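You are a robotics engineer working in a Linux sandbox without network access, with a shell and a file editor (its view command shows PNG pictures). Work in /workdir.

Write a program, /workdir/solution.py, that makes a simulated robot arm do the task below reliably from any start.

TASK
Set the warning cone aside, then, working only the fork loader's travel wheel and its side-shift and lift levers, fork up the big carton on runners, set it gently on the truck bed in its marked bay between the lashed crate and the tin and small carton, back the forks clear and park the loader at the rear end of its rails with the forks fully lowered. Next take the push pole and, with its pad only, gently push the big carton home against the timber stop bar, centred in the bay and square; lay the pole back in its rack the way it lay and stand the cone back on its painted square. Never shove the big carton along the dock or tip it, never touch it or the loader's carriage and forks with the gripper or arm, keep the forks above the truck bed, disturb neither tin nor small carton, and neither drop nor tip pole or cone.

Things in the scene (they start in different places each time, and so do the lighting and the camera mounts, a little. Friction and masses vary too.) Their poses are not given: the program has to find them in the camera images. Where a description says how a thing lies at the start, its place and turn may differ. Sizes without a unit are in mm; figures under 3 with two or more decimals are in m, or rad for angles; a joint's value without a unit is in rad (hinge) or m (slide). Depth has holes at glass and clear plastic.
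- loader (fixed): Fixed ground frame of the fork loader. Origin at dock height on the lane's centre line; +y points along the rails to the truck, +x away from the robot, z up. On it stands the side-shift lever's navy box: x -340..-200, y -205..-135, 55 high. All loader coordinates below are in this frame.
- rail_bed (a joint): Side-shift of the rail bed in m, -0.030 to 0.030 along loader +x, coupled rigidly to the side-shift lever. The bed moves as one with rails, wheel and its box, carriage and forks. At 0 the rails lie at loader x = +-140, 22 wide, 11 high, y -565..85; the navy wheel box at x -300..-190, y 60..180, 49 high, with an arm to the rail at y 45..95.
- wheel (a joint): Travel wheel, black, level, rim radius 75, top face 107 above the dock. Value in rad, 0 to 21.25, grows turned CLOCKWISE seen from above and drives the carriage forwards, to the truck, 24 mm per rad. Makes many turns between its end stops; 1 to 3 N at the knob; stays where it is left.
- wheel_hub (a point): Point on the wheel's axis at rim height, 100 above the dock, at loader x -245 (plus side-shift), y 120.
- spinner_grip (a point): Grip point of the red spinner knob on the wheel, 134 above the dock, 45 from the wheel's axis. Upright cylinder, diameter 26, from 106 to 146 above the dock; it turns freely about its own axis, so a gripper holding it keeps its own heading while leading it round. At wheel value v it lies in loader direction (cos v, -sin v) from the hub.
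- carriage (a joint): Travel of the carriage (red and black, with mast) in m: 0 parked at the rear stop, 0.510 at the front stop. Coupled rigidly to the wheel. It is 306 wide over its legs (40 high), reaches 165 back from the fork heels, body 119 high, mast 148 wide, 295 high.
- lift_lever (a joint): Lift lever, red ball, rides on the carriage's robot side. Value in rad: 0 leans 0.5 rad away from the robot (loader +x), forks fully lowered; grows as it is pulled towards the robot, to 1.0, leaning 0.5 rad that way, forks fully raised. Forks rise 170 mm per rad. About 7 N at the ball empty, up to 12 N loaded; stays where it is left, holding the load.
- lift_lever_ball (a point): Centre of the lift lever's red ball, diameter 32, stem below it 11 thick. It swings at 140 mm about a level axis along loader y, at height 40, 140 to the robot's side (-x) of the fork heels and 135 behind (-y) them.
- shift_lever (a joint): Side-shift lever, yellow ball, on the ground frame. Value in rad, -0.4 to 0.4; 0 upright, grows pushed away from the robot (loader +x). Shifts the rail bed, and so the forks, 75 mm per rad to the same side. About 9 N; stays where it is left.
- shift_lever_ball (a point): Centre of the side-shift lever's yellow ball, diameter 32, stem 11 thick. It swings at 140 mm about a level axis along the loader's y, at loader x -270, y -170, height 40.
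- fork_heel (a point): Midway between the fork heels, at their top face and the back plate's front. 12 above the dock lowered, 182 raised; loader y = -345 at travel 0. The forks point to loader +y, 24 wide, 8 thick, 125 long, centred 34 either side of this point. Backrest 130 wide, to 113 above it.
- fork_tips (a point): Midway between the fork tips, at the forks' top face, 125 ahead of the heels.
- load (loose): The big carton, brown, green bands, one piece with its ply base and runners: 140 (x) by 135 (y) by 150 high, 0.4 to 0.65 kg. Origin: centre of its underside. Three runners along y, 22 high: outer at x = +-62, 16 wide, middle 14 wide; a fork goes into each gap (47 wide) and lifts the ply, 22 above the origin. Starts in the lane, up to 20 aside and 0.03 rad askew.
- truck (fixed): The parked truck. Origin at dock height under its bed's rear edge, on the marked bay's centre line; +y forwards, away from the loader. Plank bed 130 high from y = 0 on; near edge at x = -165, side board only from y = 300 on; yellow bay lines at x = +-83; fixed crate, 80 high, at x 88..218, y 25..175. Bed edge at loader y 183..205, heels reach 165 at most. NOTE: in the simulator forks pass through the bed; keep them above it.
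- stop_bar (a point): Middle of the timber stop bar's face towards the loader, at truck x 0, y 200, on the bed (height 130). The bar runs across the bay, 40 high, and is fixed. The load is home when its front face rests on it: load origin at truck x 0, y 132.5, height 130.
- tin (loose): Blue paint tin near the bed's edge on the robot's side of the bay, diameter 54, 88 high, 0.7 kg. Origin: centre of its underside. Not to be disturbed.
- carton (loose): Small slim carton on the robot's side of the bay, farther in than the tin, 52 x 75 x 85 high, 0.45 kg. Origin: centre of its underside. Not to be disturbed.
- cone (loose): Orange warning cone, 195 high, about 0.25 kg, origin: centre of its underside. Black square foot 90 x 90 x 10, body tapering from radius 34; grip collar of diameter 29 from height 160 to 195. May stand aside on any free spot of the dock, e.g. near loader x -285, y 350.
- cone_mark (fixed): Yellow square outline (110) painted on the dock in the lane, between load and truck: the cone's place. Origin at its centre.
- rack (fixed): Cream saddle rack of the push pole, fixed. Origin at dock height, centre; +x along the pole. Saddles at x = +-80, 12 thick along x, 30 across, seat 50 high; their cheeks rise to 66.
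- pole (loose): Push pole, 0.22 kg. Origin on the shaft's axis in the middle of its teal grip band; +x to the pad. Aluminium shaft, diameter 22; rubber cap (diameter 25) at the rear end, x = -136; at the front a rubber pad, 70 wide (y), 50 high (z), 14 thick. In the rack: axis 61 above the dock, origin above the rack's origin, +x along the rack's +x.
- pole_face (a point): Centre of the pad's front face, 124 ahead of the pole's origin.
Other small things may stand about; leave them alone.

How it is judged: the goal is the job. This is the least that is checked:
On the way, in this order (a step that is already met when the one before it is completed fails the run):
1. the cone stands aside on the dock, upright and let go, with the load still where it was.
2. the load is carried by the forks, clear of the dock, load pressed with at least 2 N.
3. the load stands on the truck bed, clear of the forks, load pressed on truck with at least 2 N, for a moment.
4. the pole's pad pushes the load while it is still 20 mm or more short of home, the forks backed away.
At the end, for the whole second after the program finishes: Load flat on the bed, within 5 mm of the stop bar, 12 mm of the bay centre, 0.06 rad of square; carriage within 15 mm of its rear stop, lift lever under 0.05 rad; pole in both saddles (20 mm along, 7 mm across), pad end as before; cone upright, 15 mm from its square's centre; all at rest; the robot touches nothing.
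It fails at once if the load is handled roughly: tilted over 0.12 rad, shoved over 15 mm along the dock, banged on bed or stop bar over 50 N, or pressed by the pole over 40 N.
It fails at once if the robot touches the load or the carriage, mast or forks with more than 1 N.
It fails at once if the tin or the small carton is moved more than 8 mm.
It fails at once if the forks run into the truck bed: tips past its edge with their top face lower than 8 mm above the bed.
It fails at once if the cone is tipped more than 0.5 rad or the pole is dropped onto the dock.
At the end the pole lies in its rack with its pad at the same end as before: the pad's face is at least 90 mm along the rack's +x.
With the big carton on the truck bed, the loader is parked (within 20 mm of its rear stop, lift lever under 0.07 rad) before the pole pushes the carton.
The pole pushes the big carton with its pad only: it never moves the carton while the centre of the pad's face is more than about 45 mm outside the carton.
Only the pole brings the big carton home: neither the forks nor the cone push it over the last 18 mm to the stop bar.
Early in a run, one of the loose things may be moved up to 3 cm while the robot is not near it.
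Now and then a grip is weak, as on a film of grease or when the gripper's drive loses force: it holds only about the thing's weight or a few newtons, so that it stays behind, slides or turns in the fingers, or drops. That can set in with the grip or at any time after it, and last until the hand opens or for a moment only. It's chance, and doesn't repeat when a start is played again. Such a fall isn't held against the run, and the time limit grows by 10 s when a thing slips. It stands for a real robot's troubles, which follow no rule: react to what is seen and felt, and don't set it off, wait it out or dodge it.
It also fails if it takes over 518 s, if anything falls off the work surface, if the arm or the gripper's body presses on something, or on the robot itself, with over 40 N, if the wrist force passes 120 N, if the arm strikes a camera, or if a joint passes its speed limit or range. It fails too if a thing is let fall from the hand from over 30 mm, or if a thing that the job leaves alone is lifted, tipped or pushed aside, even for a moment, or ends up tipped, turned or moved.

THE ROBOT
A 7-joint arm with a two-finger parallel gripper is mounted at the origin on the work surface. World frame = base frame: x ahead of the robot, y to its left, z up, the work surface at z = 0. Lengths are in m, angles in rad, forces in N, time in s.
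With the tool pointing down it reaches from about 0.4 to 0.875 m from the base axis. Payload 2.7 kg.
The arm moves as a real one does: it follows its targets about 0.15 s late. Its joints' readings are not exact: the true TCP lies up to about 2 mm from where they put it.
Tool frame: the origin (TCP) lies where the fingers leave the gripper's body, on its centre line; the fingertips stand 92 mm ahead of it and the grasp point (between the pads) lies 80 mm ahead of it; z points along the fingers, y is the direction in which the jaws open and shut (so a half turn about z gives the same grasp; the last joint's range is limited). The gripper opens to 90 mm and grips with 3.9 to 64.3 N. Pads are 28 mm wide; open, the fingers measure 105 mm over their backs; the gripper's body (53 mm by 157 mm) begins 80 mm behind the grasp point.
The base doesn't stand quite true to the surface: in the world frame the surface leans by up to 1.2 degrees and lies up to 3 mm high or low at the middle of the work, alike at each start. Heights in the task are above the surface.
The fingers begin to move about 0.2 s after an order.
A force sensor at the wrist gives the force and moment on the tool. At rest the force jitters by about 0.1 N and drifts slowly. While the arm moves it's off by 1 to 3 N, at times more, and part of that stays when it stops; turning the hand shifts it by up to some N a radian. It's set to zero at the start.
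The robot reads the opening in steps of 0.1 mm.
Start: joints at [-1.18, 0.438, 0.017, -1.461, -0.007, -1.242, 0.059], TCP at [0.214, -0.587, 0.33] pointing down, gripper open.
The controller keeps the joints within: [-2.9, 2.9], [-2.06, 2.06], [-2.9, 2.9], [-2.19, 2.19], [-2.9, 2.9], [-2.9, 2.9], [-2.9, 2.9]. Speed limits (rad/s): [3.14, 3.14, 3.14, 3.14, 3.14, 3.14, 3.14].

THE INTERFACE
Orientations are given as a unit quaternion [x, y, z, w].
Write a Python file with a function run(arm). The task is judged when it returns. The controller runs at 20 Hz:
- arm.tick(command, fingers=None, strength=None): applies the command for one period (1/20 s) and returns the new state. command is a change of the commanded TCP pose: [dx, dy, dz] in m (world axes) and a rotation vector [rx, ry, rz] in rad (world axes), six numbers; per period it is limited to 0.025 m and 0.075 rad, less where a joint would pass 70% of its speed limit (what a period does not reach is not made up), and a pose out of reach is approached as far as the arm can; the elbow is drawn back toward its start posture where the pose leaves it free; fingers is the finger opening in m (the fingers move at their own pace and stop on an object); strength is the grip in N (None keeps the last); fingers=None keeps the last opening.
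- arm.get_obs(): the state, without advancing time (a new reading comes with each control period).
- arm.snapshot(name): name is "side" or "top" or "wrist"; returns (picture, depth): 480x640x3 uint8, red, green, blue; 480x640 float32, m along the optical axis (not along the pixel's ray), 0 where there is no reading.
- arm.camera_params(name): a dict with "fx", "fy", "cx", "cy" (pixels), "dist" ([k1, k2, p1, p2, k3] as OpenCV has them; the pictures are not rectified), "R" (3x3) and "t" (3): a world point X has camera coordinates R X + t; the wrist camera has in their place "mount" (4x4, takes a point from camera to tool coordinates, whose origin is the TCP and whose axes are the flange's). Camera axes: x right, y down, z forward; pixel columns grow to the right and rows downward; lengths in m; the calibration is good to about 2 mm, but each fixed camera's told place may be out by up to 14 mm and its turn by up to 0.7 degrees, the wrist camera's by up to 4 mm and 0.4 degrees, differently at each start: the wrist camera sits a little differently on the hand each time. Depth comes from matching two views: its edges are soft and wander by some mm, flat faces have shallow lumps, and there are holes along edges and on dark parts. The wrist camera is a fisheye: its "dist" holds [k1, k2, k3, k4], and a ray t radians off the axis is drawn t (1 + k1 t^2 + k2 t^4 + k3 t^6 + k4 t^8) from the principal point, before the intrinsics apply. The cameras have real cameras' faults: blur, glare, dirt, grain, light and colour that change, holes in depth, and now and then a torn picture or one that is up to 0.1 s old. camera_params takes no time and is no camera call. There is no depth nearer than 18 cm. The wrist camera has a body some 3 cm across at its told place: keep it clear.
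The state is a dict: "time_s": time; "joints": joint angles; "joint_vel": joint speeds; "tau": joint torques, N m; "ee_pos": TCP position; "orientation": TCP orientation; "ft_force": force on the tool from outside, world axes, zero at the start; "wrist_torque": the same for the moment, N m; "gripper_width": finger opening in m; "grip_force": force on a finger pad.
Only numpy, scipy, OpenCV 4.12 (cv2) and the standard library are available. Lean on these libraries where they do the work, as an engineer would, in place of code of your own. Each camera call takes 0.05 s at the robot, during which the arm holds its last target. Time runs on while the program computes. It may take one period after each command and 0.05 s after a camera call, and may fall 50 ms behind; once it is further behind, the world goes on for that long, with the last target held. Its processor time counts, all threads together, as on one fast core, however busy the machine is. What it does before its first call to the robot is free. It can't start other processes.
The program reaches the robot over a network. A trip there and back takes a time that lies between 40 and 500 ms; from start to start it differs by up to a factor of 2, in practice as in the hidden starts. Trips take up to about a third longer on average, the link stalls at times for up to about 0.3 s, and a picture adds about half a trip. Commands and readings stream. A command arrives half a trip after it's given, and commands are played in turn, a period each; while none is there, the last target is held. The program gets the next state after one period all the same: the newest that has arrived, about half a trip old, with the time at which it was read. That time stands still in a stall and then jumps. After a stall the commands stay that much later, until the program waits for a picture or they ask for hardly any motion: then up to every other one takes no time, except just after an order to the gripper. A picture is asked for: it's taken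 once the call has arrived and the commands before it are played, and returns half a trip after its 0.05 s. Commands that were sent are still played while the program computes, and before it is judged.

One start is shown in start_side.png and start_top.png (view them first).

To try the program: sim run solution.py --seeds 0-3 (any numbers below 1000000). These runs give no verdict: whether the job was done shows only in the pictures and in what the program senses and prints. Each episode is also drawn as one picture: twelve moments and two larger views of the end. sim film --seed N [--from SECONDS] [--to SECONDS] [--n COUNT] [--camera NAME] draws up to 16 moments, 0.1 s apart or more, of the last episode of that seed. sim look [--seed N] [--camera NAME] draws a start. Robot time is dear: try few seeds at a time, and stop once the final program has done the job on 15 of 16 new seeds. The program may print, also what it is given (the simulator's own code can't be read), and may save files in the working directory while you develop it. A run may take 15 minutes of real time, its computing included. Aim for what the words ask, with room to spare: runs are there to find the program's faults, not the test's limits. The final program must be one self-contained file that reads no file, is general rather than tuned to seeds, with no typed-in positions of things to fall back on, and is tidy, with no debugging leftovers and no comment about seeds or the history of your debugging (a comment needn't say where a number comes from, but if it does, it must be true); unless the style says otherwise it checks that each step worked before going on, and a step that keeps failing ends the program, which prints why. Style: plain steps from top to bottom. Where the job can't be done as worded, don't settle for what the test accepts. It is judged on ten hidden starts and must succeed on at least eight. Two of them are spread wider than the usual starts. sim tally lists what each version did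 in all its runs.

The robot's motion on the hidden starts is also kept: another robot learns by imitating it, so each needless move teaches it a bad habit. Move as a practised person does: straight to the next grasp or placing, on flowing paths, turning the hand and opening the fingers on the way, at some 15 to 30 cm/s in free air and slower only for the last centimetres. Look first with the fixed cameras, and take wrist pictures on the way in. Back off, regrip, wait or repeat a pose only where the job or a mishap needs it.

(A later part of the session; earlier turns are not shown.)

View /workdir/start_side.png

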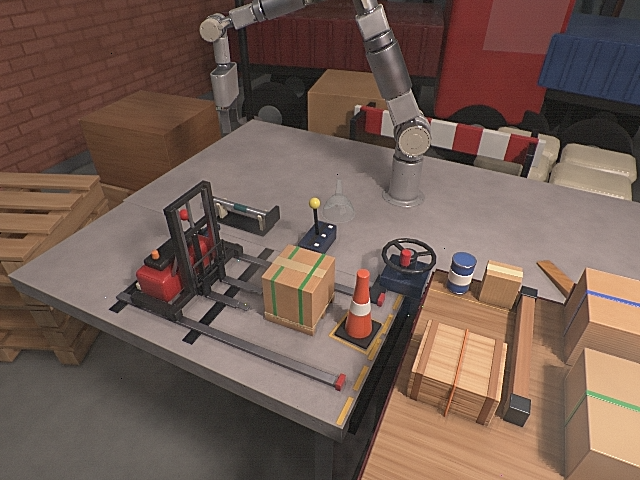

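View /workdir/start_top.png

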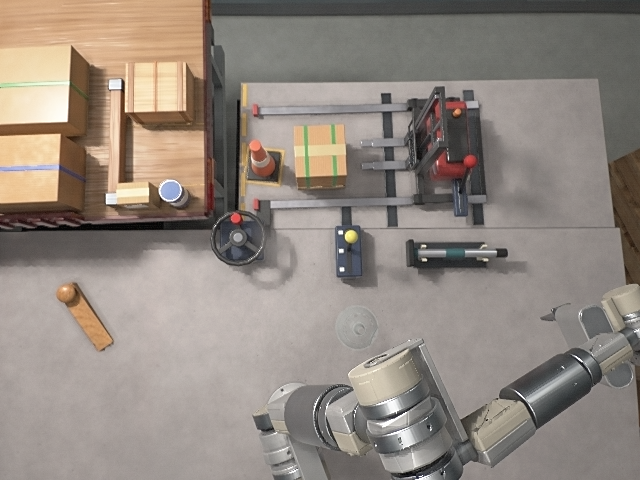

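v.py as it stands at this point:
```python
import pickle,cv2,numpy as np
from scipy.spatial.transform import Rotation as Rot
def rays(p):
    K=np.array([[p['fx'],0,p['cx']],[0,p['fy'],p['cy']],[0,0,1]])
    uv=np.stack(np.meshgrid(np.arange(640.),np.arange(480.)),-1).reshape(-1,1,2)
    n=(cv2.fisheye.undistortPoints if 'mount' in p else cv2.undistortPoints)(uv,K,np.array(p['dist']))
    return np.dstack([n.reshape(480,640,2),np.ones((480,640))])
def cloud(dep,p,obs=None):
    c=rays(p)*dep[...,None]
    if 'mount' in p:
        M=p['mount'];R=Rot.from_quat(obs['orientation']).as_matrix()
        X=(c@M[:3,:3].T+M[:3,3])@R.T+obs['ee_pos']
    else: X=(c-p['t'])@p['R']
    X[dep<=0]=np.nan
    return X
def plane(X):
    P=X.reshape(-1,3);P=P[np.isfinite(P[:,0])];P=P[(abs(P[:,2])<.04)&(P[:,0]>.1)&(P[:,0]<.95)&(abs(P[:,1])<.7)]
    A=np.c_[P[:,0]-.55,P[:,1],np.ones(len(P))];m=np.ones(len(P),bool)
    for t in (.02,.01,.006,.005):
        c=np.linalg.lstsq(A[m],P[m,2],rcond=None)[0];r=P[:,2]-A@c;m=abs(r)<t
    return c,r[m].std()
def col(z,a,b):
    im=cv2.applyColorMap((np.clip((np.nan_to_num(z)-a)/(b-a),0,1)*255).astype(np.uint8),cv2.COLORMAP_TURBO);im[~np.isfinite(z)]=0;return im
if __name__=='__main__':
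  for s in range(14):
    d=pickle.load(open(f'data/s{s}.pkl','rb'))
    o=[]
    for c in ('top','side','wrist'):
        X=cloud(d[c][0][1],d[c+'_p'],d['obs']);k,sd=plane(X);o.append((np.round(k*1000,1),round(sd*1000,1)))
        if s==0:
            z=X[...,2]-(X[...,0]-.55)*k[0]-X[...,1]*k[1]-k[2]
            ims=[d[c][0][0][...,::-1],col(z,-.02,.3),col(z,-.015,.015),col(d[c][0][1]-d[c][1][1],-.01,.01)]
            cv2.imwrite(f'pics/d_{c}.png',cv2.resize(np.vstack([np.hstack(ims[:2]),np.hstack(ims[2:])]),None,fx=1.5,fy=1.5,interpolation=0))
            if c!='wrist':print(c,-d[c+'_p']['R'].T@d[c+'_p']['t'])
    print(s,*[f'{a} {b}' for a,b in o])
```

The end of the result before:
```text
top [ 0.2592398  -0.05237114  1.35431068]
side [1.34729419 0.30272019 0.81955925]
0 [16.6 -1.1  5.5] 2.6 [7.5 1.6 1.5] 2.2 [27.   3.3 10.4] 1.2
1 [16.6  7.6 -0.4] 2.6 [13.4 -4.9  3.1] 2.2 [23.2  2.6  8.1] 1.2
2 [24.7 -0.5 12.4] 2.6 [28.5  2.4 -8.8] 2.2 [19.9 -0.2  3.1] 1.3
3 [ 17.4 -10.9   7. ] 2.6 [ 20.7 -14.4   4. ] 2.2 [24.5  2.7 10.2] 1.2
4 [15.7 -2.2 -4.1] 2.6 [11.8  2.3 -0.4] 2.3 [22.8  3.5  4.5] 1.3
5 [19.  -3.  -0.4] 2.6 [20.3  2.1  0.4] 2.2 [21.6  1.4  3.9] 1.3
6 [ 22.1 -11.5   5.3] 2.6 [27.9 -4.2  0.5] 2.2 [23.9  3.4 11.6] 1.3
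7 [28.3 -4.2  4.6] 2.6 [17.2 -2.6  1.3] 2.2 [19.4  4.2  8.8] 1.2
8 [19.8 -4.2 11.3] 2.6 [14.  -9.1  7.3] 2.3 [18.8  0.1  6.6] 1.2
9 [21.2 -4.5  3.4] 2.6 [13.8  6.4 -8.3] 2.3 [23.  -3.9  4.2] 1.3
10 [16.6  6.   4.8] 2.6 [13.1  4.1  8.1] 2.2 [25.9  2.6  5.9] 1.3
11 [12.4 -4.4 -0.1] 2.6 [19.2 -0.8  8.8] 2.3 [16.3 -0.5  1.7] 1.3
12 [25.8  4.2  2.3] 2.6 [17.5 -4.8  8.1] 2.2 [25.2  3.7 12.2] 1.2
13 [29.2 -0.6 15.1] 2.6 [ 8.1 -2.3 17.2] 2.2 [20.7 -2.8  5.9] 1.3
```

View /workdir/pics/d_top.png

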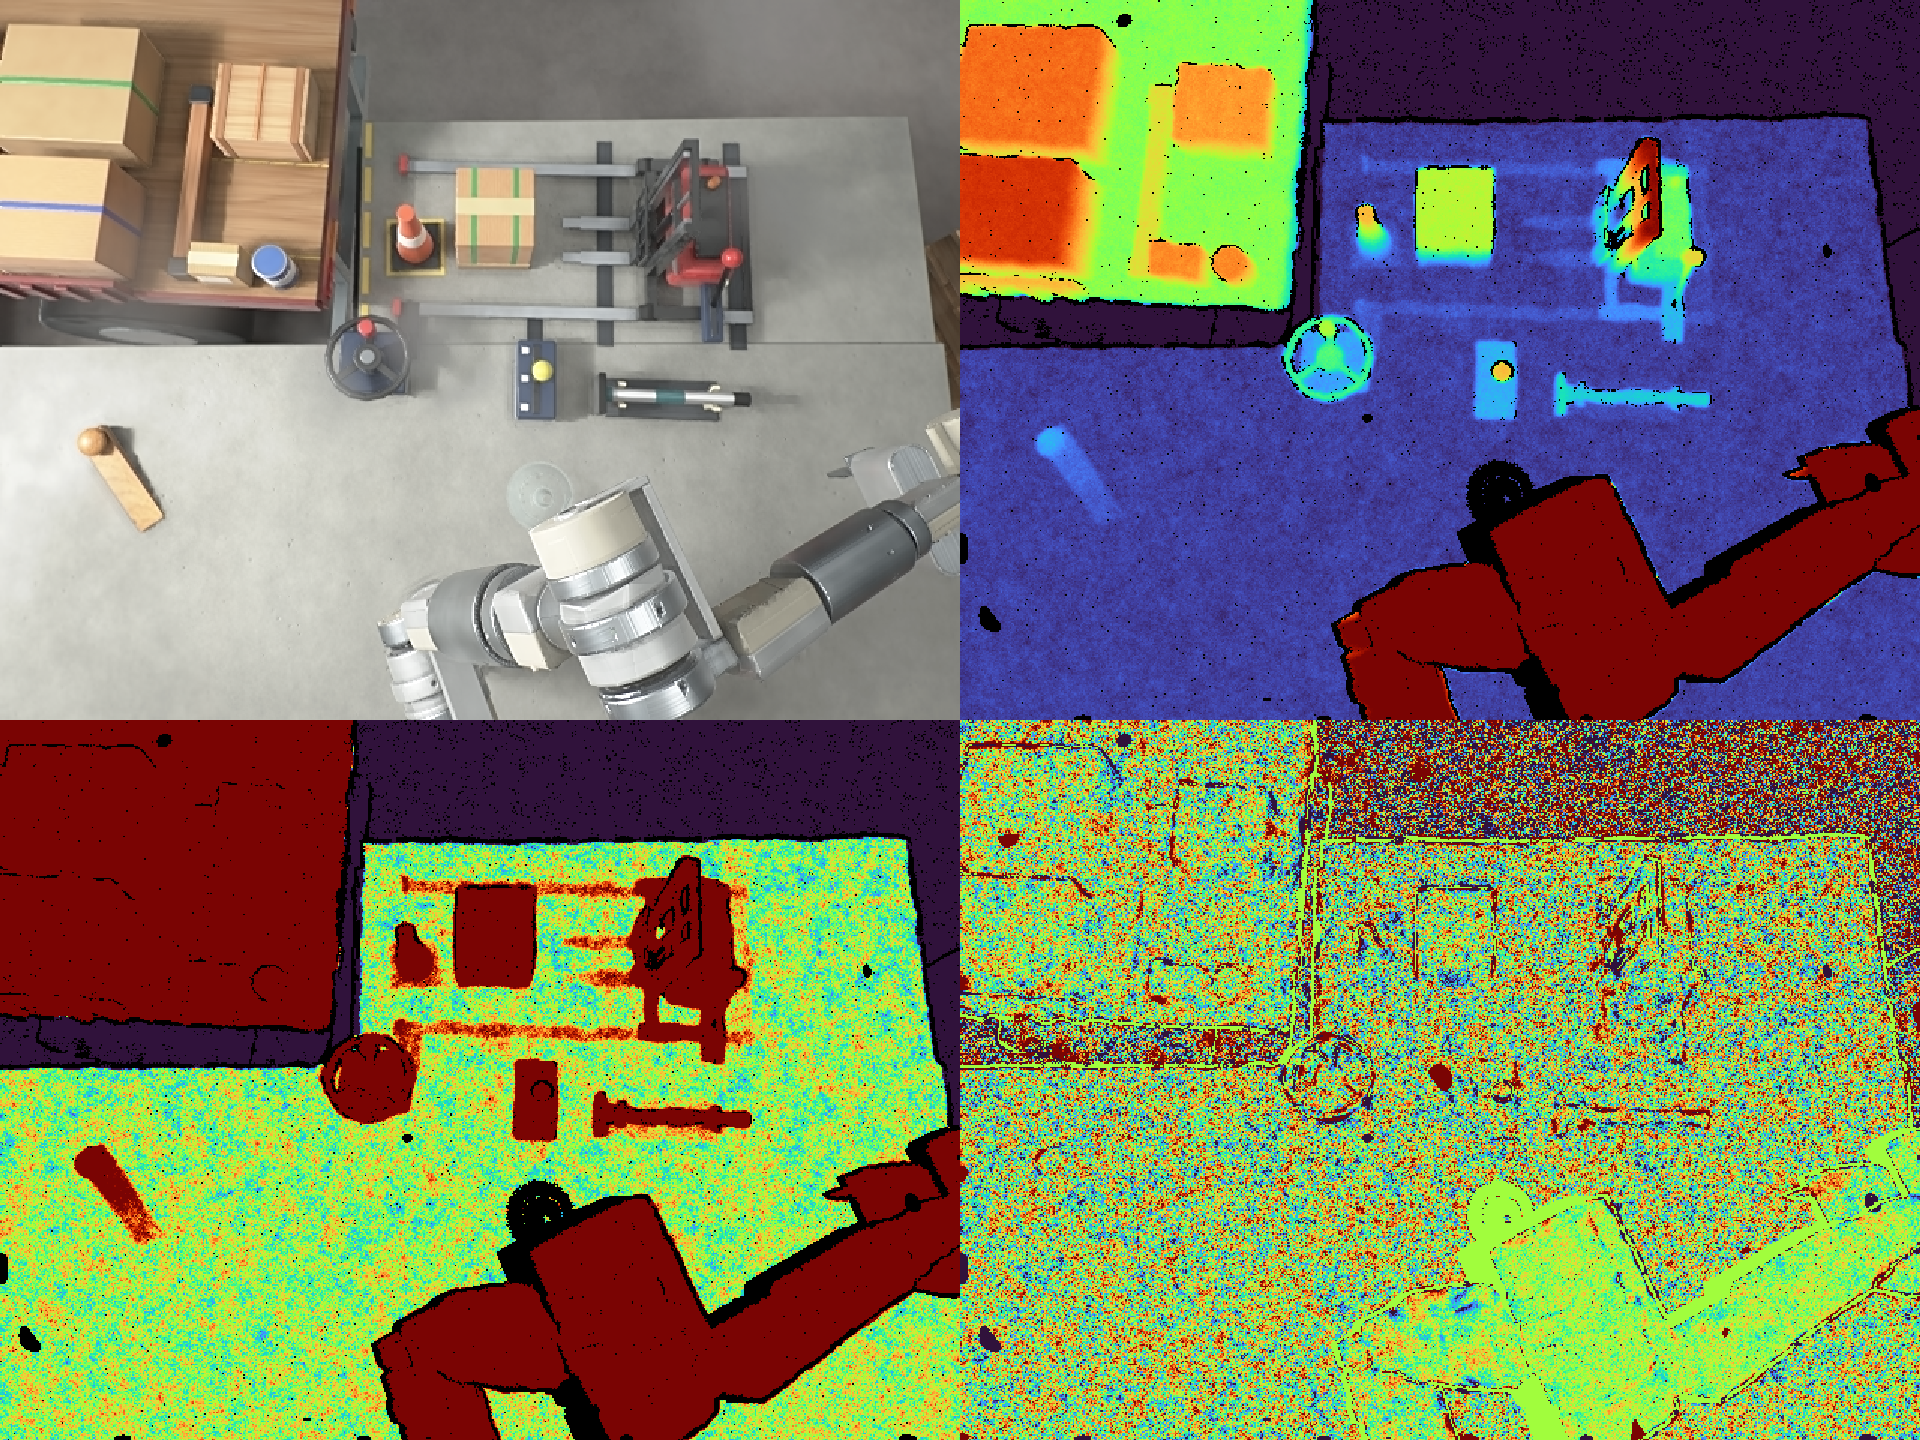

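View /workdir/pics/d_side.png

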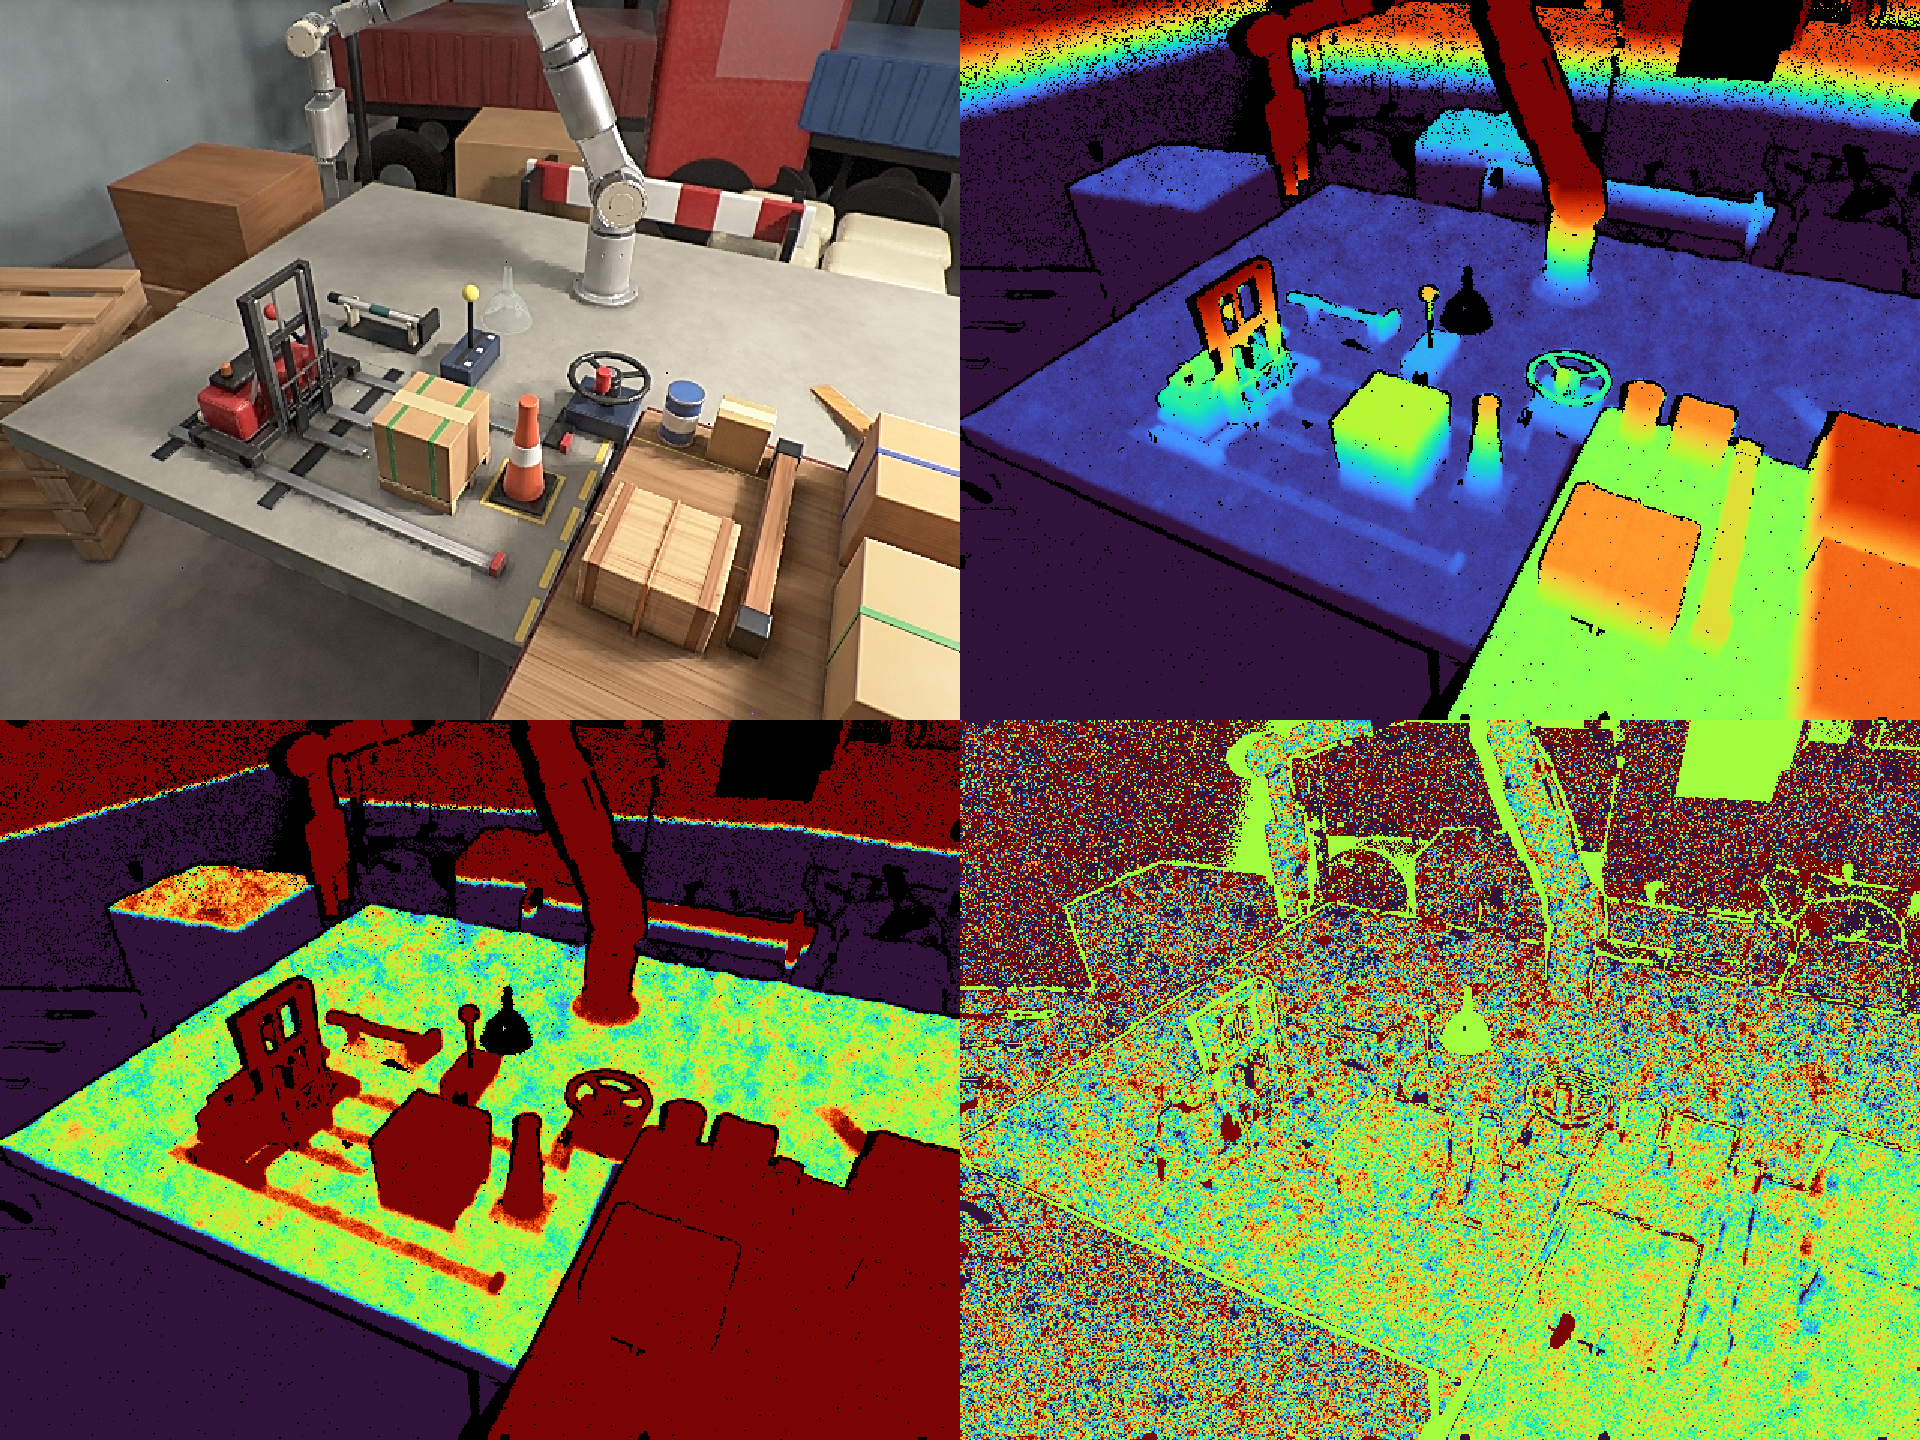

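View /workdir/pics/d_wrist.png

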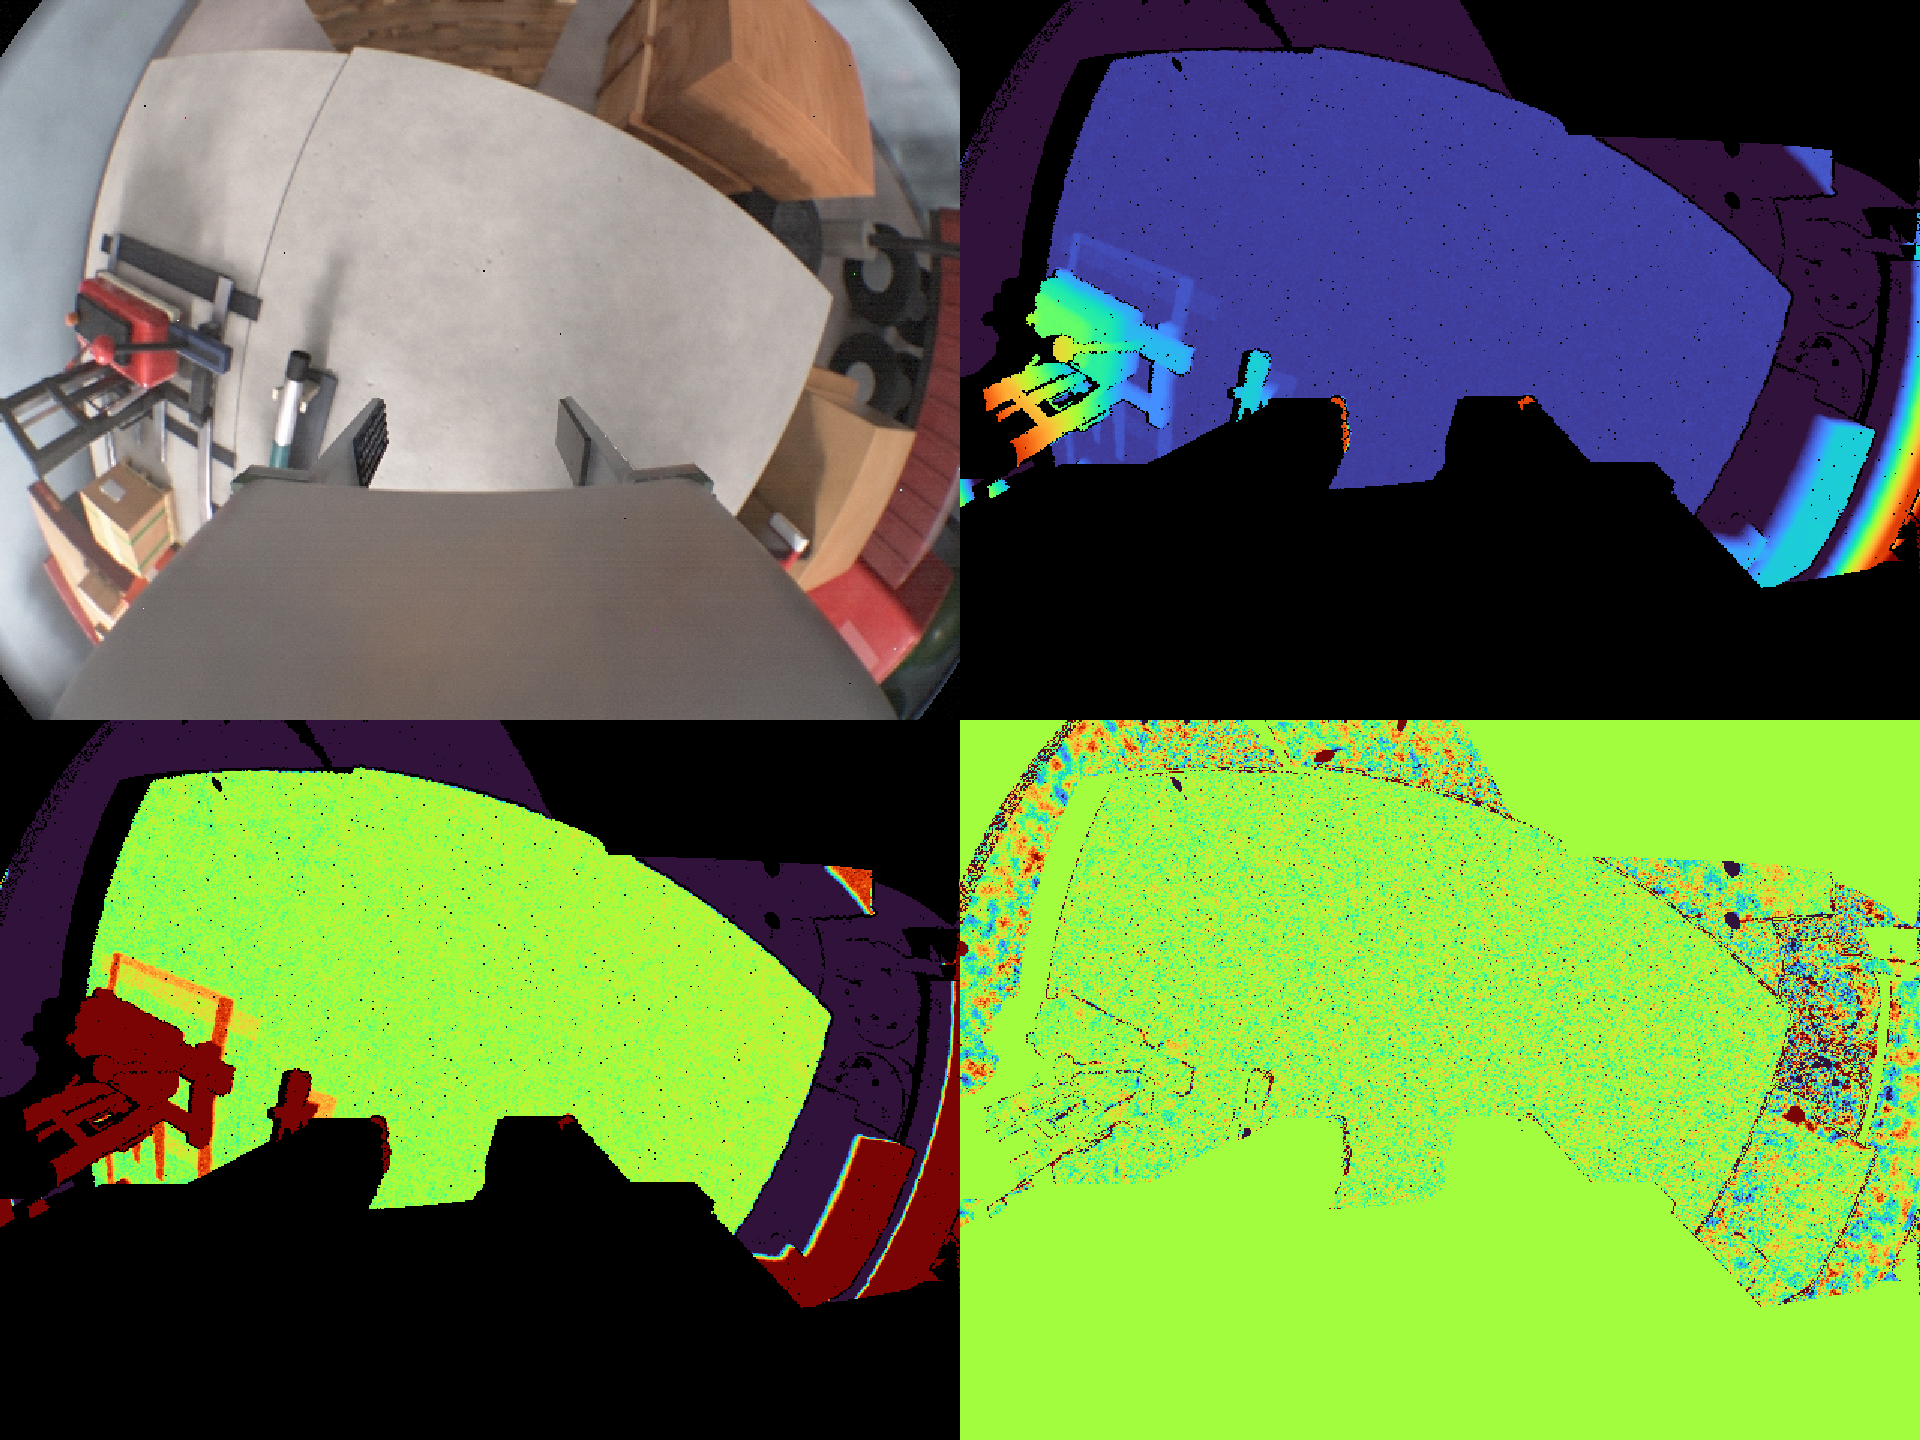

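```bash
cd /workdir; cat > ortho.py <<'E'
from v import *
def ortho(X,im,res=.002,x=(.15,1.1),y=(-.7,.6),k=2):
    m=np.isfinite(X[...,0])&(X[...,2]<.32)&(X[...,2]>-.03);P=X[m];C=im[m];o=np.argsort(P[:,2]);P=P[o];C=C[o]
    h,w=int((x[1]-x[0])/res),int((y[1]-y[0])/res)
    r=((x[1]-P[:,0])/res).astype(int);c=((y[1]-P[:,1])/res).astype(int);g=(r>=0)&(r<h-k)&(c>=0)&(c<w-k)
    I=np.zeros((h,w,3),np.uint8);H=np.full((h,w),np.nan)
    rr=(r[g,None]+np.repeat(np.arange(k),k)).ravel();cc=(c[g,None]+np.tile(np.arange(k),k)).ravel()
    I[rr,cc]=np.repeat(C[g],k*k,0);H[rr,cc]=np.repeat(P[g,2],k*k)
    out=[]
    for J in (I[...,::-1].copy(),col(H,-.02,.3)):
        for a in np.arange(-1,1.2,.1):
            R=int((x[1]-a)/res);Cc=int((y[1]-a)/res)
            cv2.line(J,(0,R),(w,R),(255,255,255));cv2.line(J,(Cc,0),(Cc,h),(255,255,255))
            cv2.putText(J,f'{a:.1f}',(0,R),0,.4,(0,255,255));cv2.putText(J,f'{a:.1f}',(Cc,h-3),0,.4,(0,255,255))
        out.append(J)
    return out
def lev(X):
    k,_=plane(X);n=np.array([-k[0],-k[1],1]);n/=np.linalg.norm(n)
    R=Rot.align_vectors([[0,0,1]],[n])[0].as_matrix();o=np.array([.55,0,k[2]])
    return (X-o)@R.T+[.55,0,0]
if __name__=='__main__':
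  o=[]
  for s in (0,1,4,5,7,9):
    d=pickle.load(open(f'data/s{s}.pkl','rb'))
    o.append(ortho(lev(cloud(d['top'][0][1],d['top_p'])),d['top'][0][0])[0])
  cv2.imwrite('pics/o.png',np.vstack([np.hstack(o[:3]),np.hstack(o[3:])]))
E
python3 ortho.py
```

View /workdir/pics/o.png

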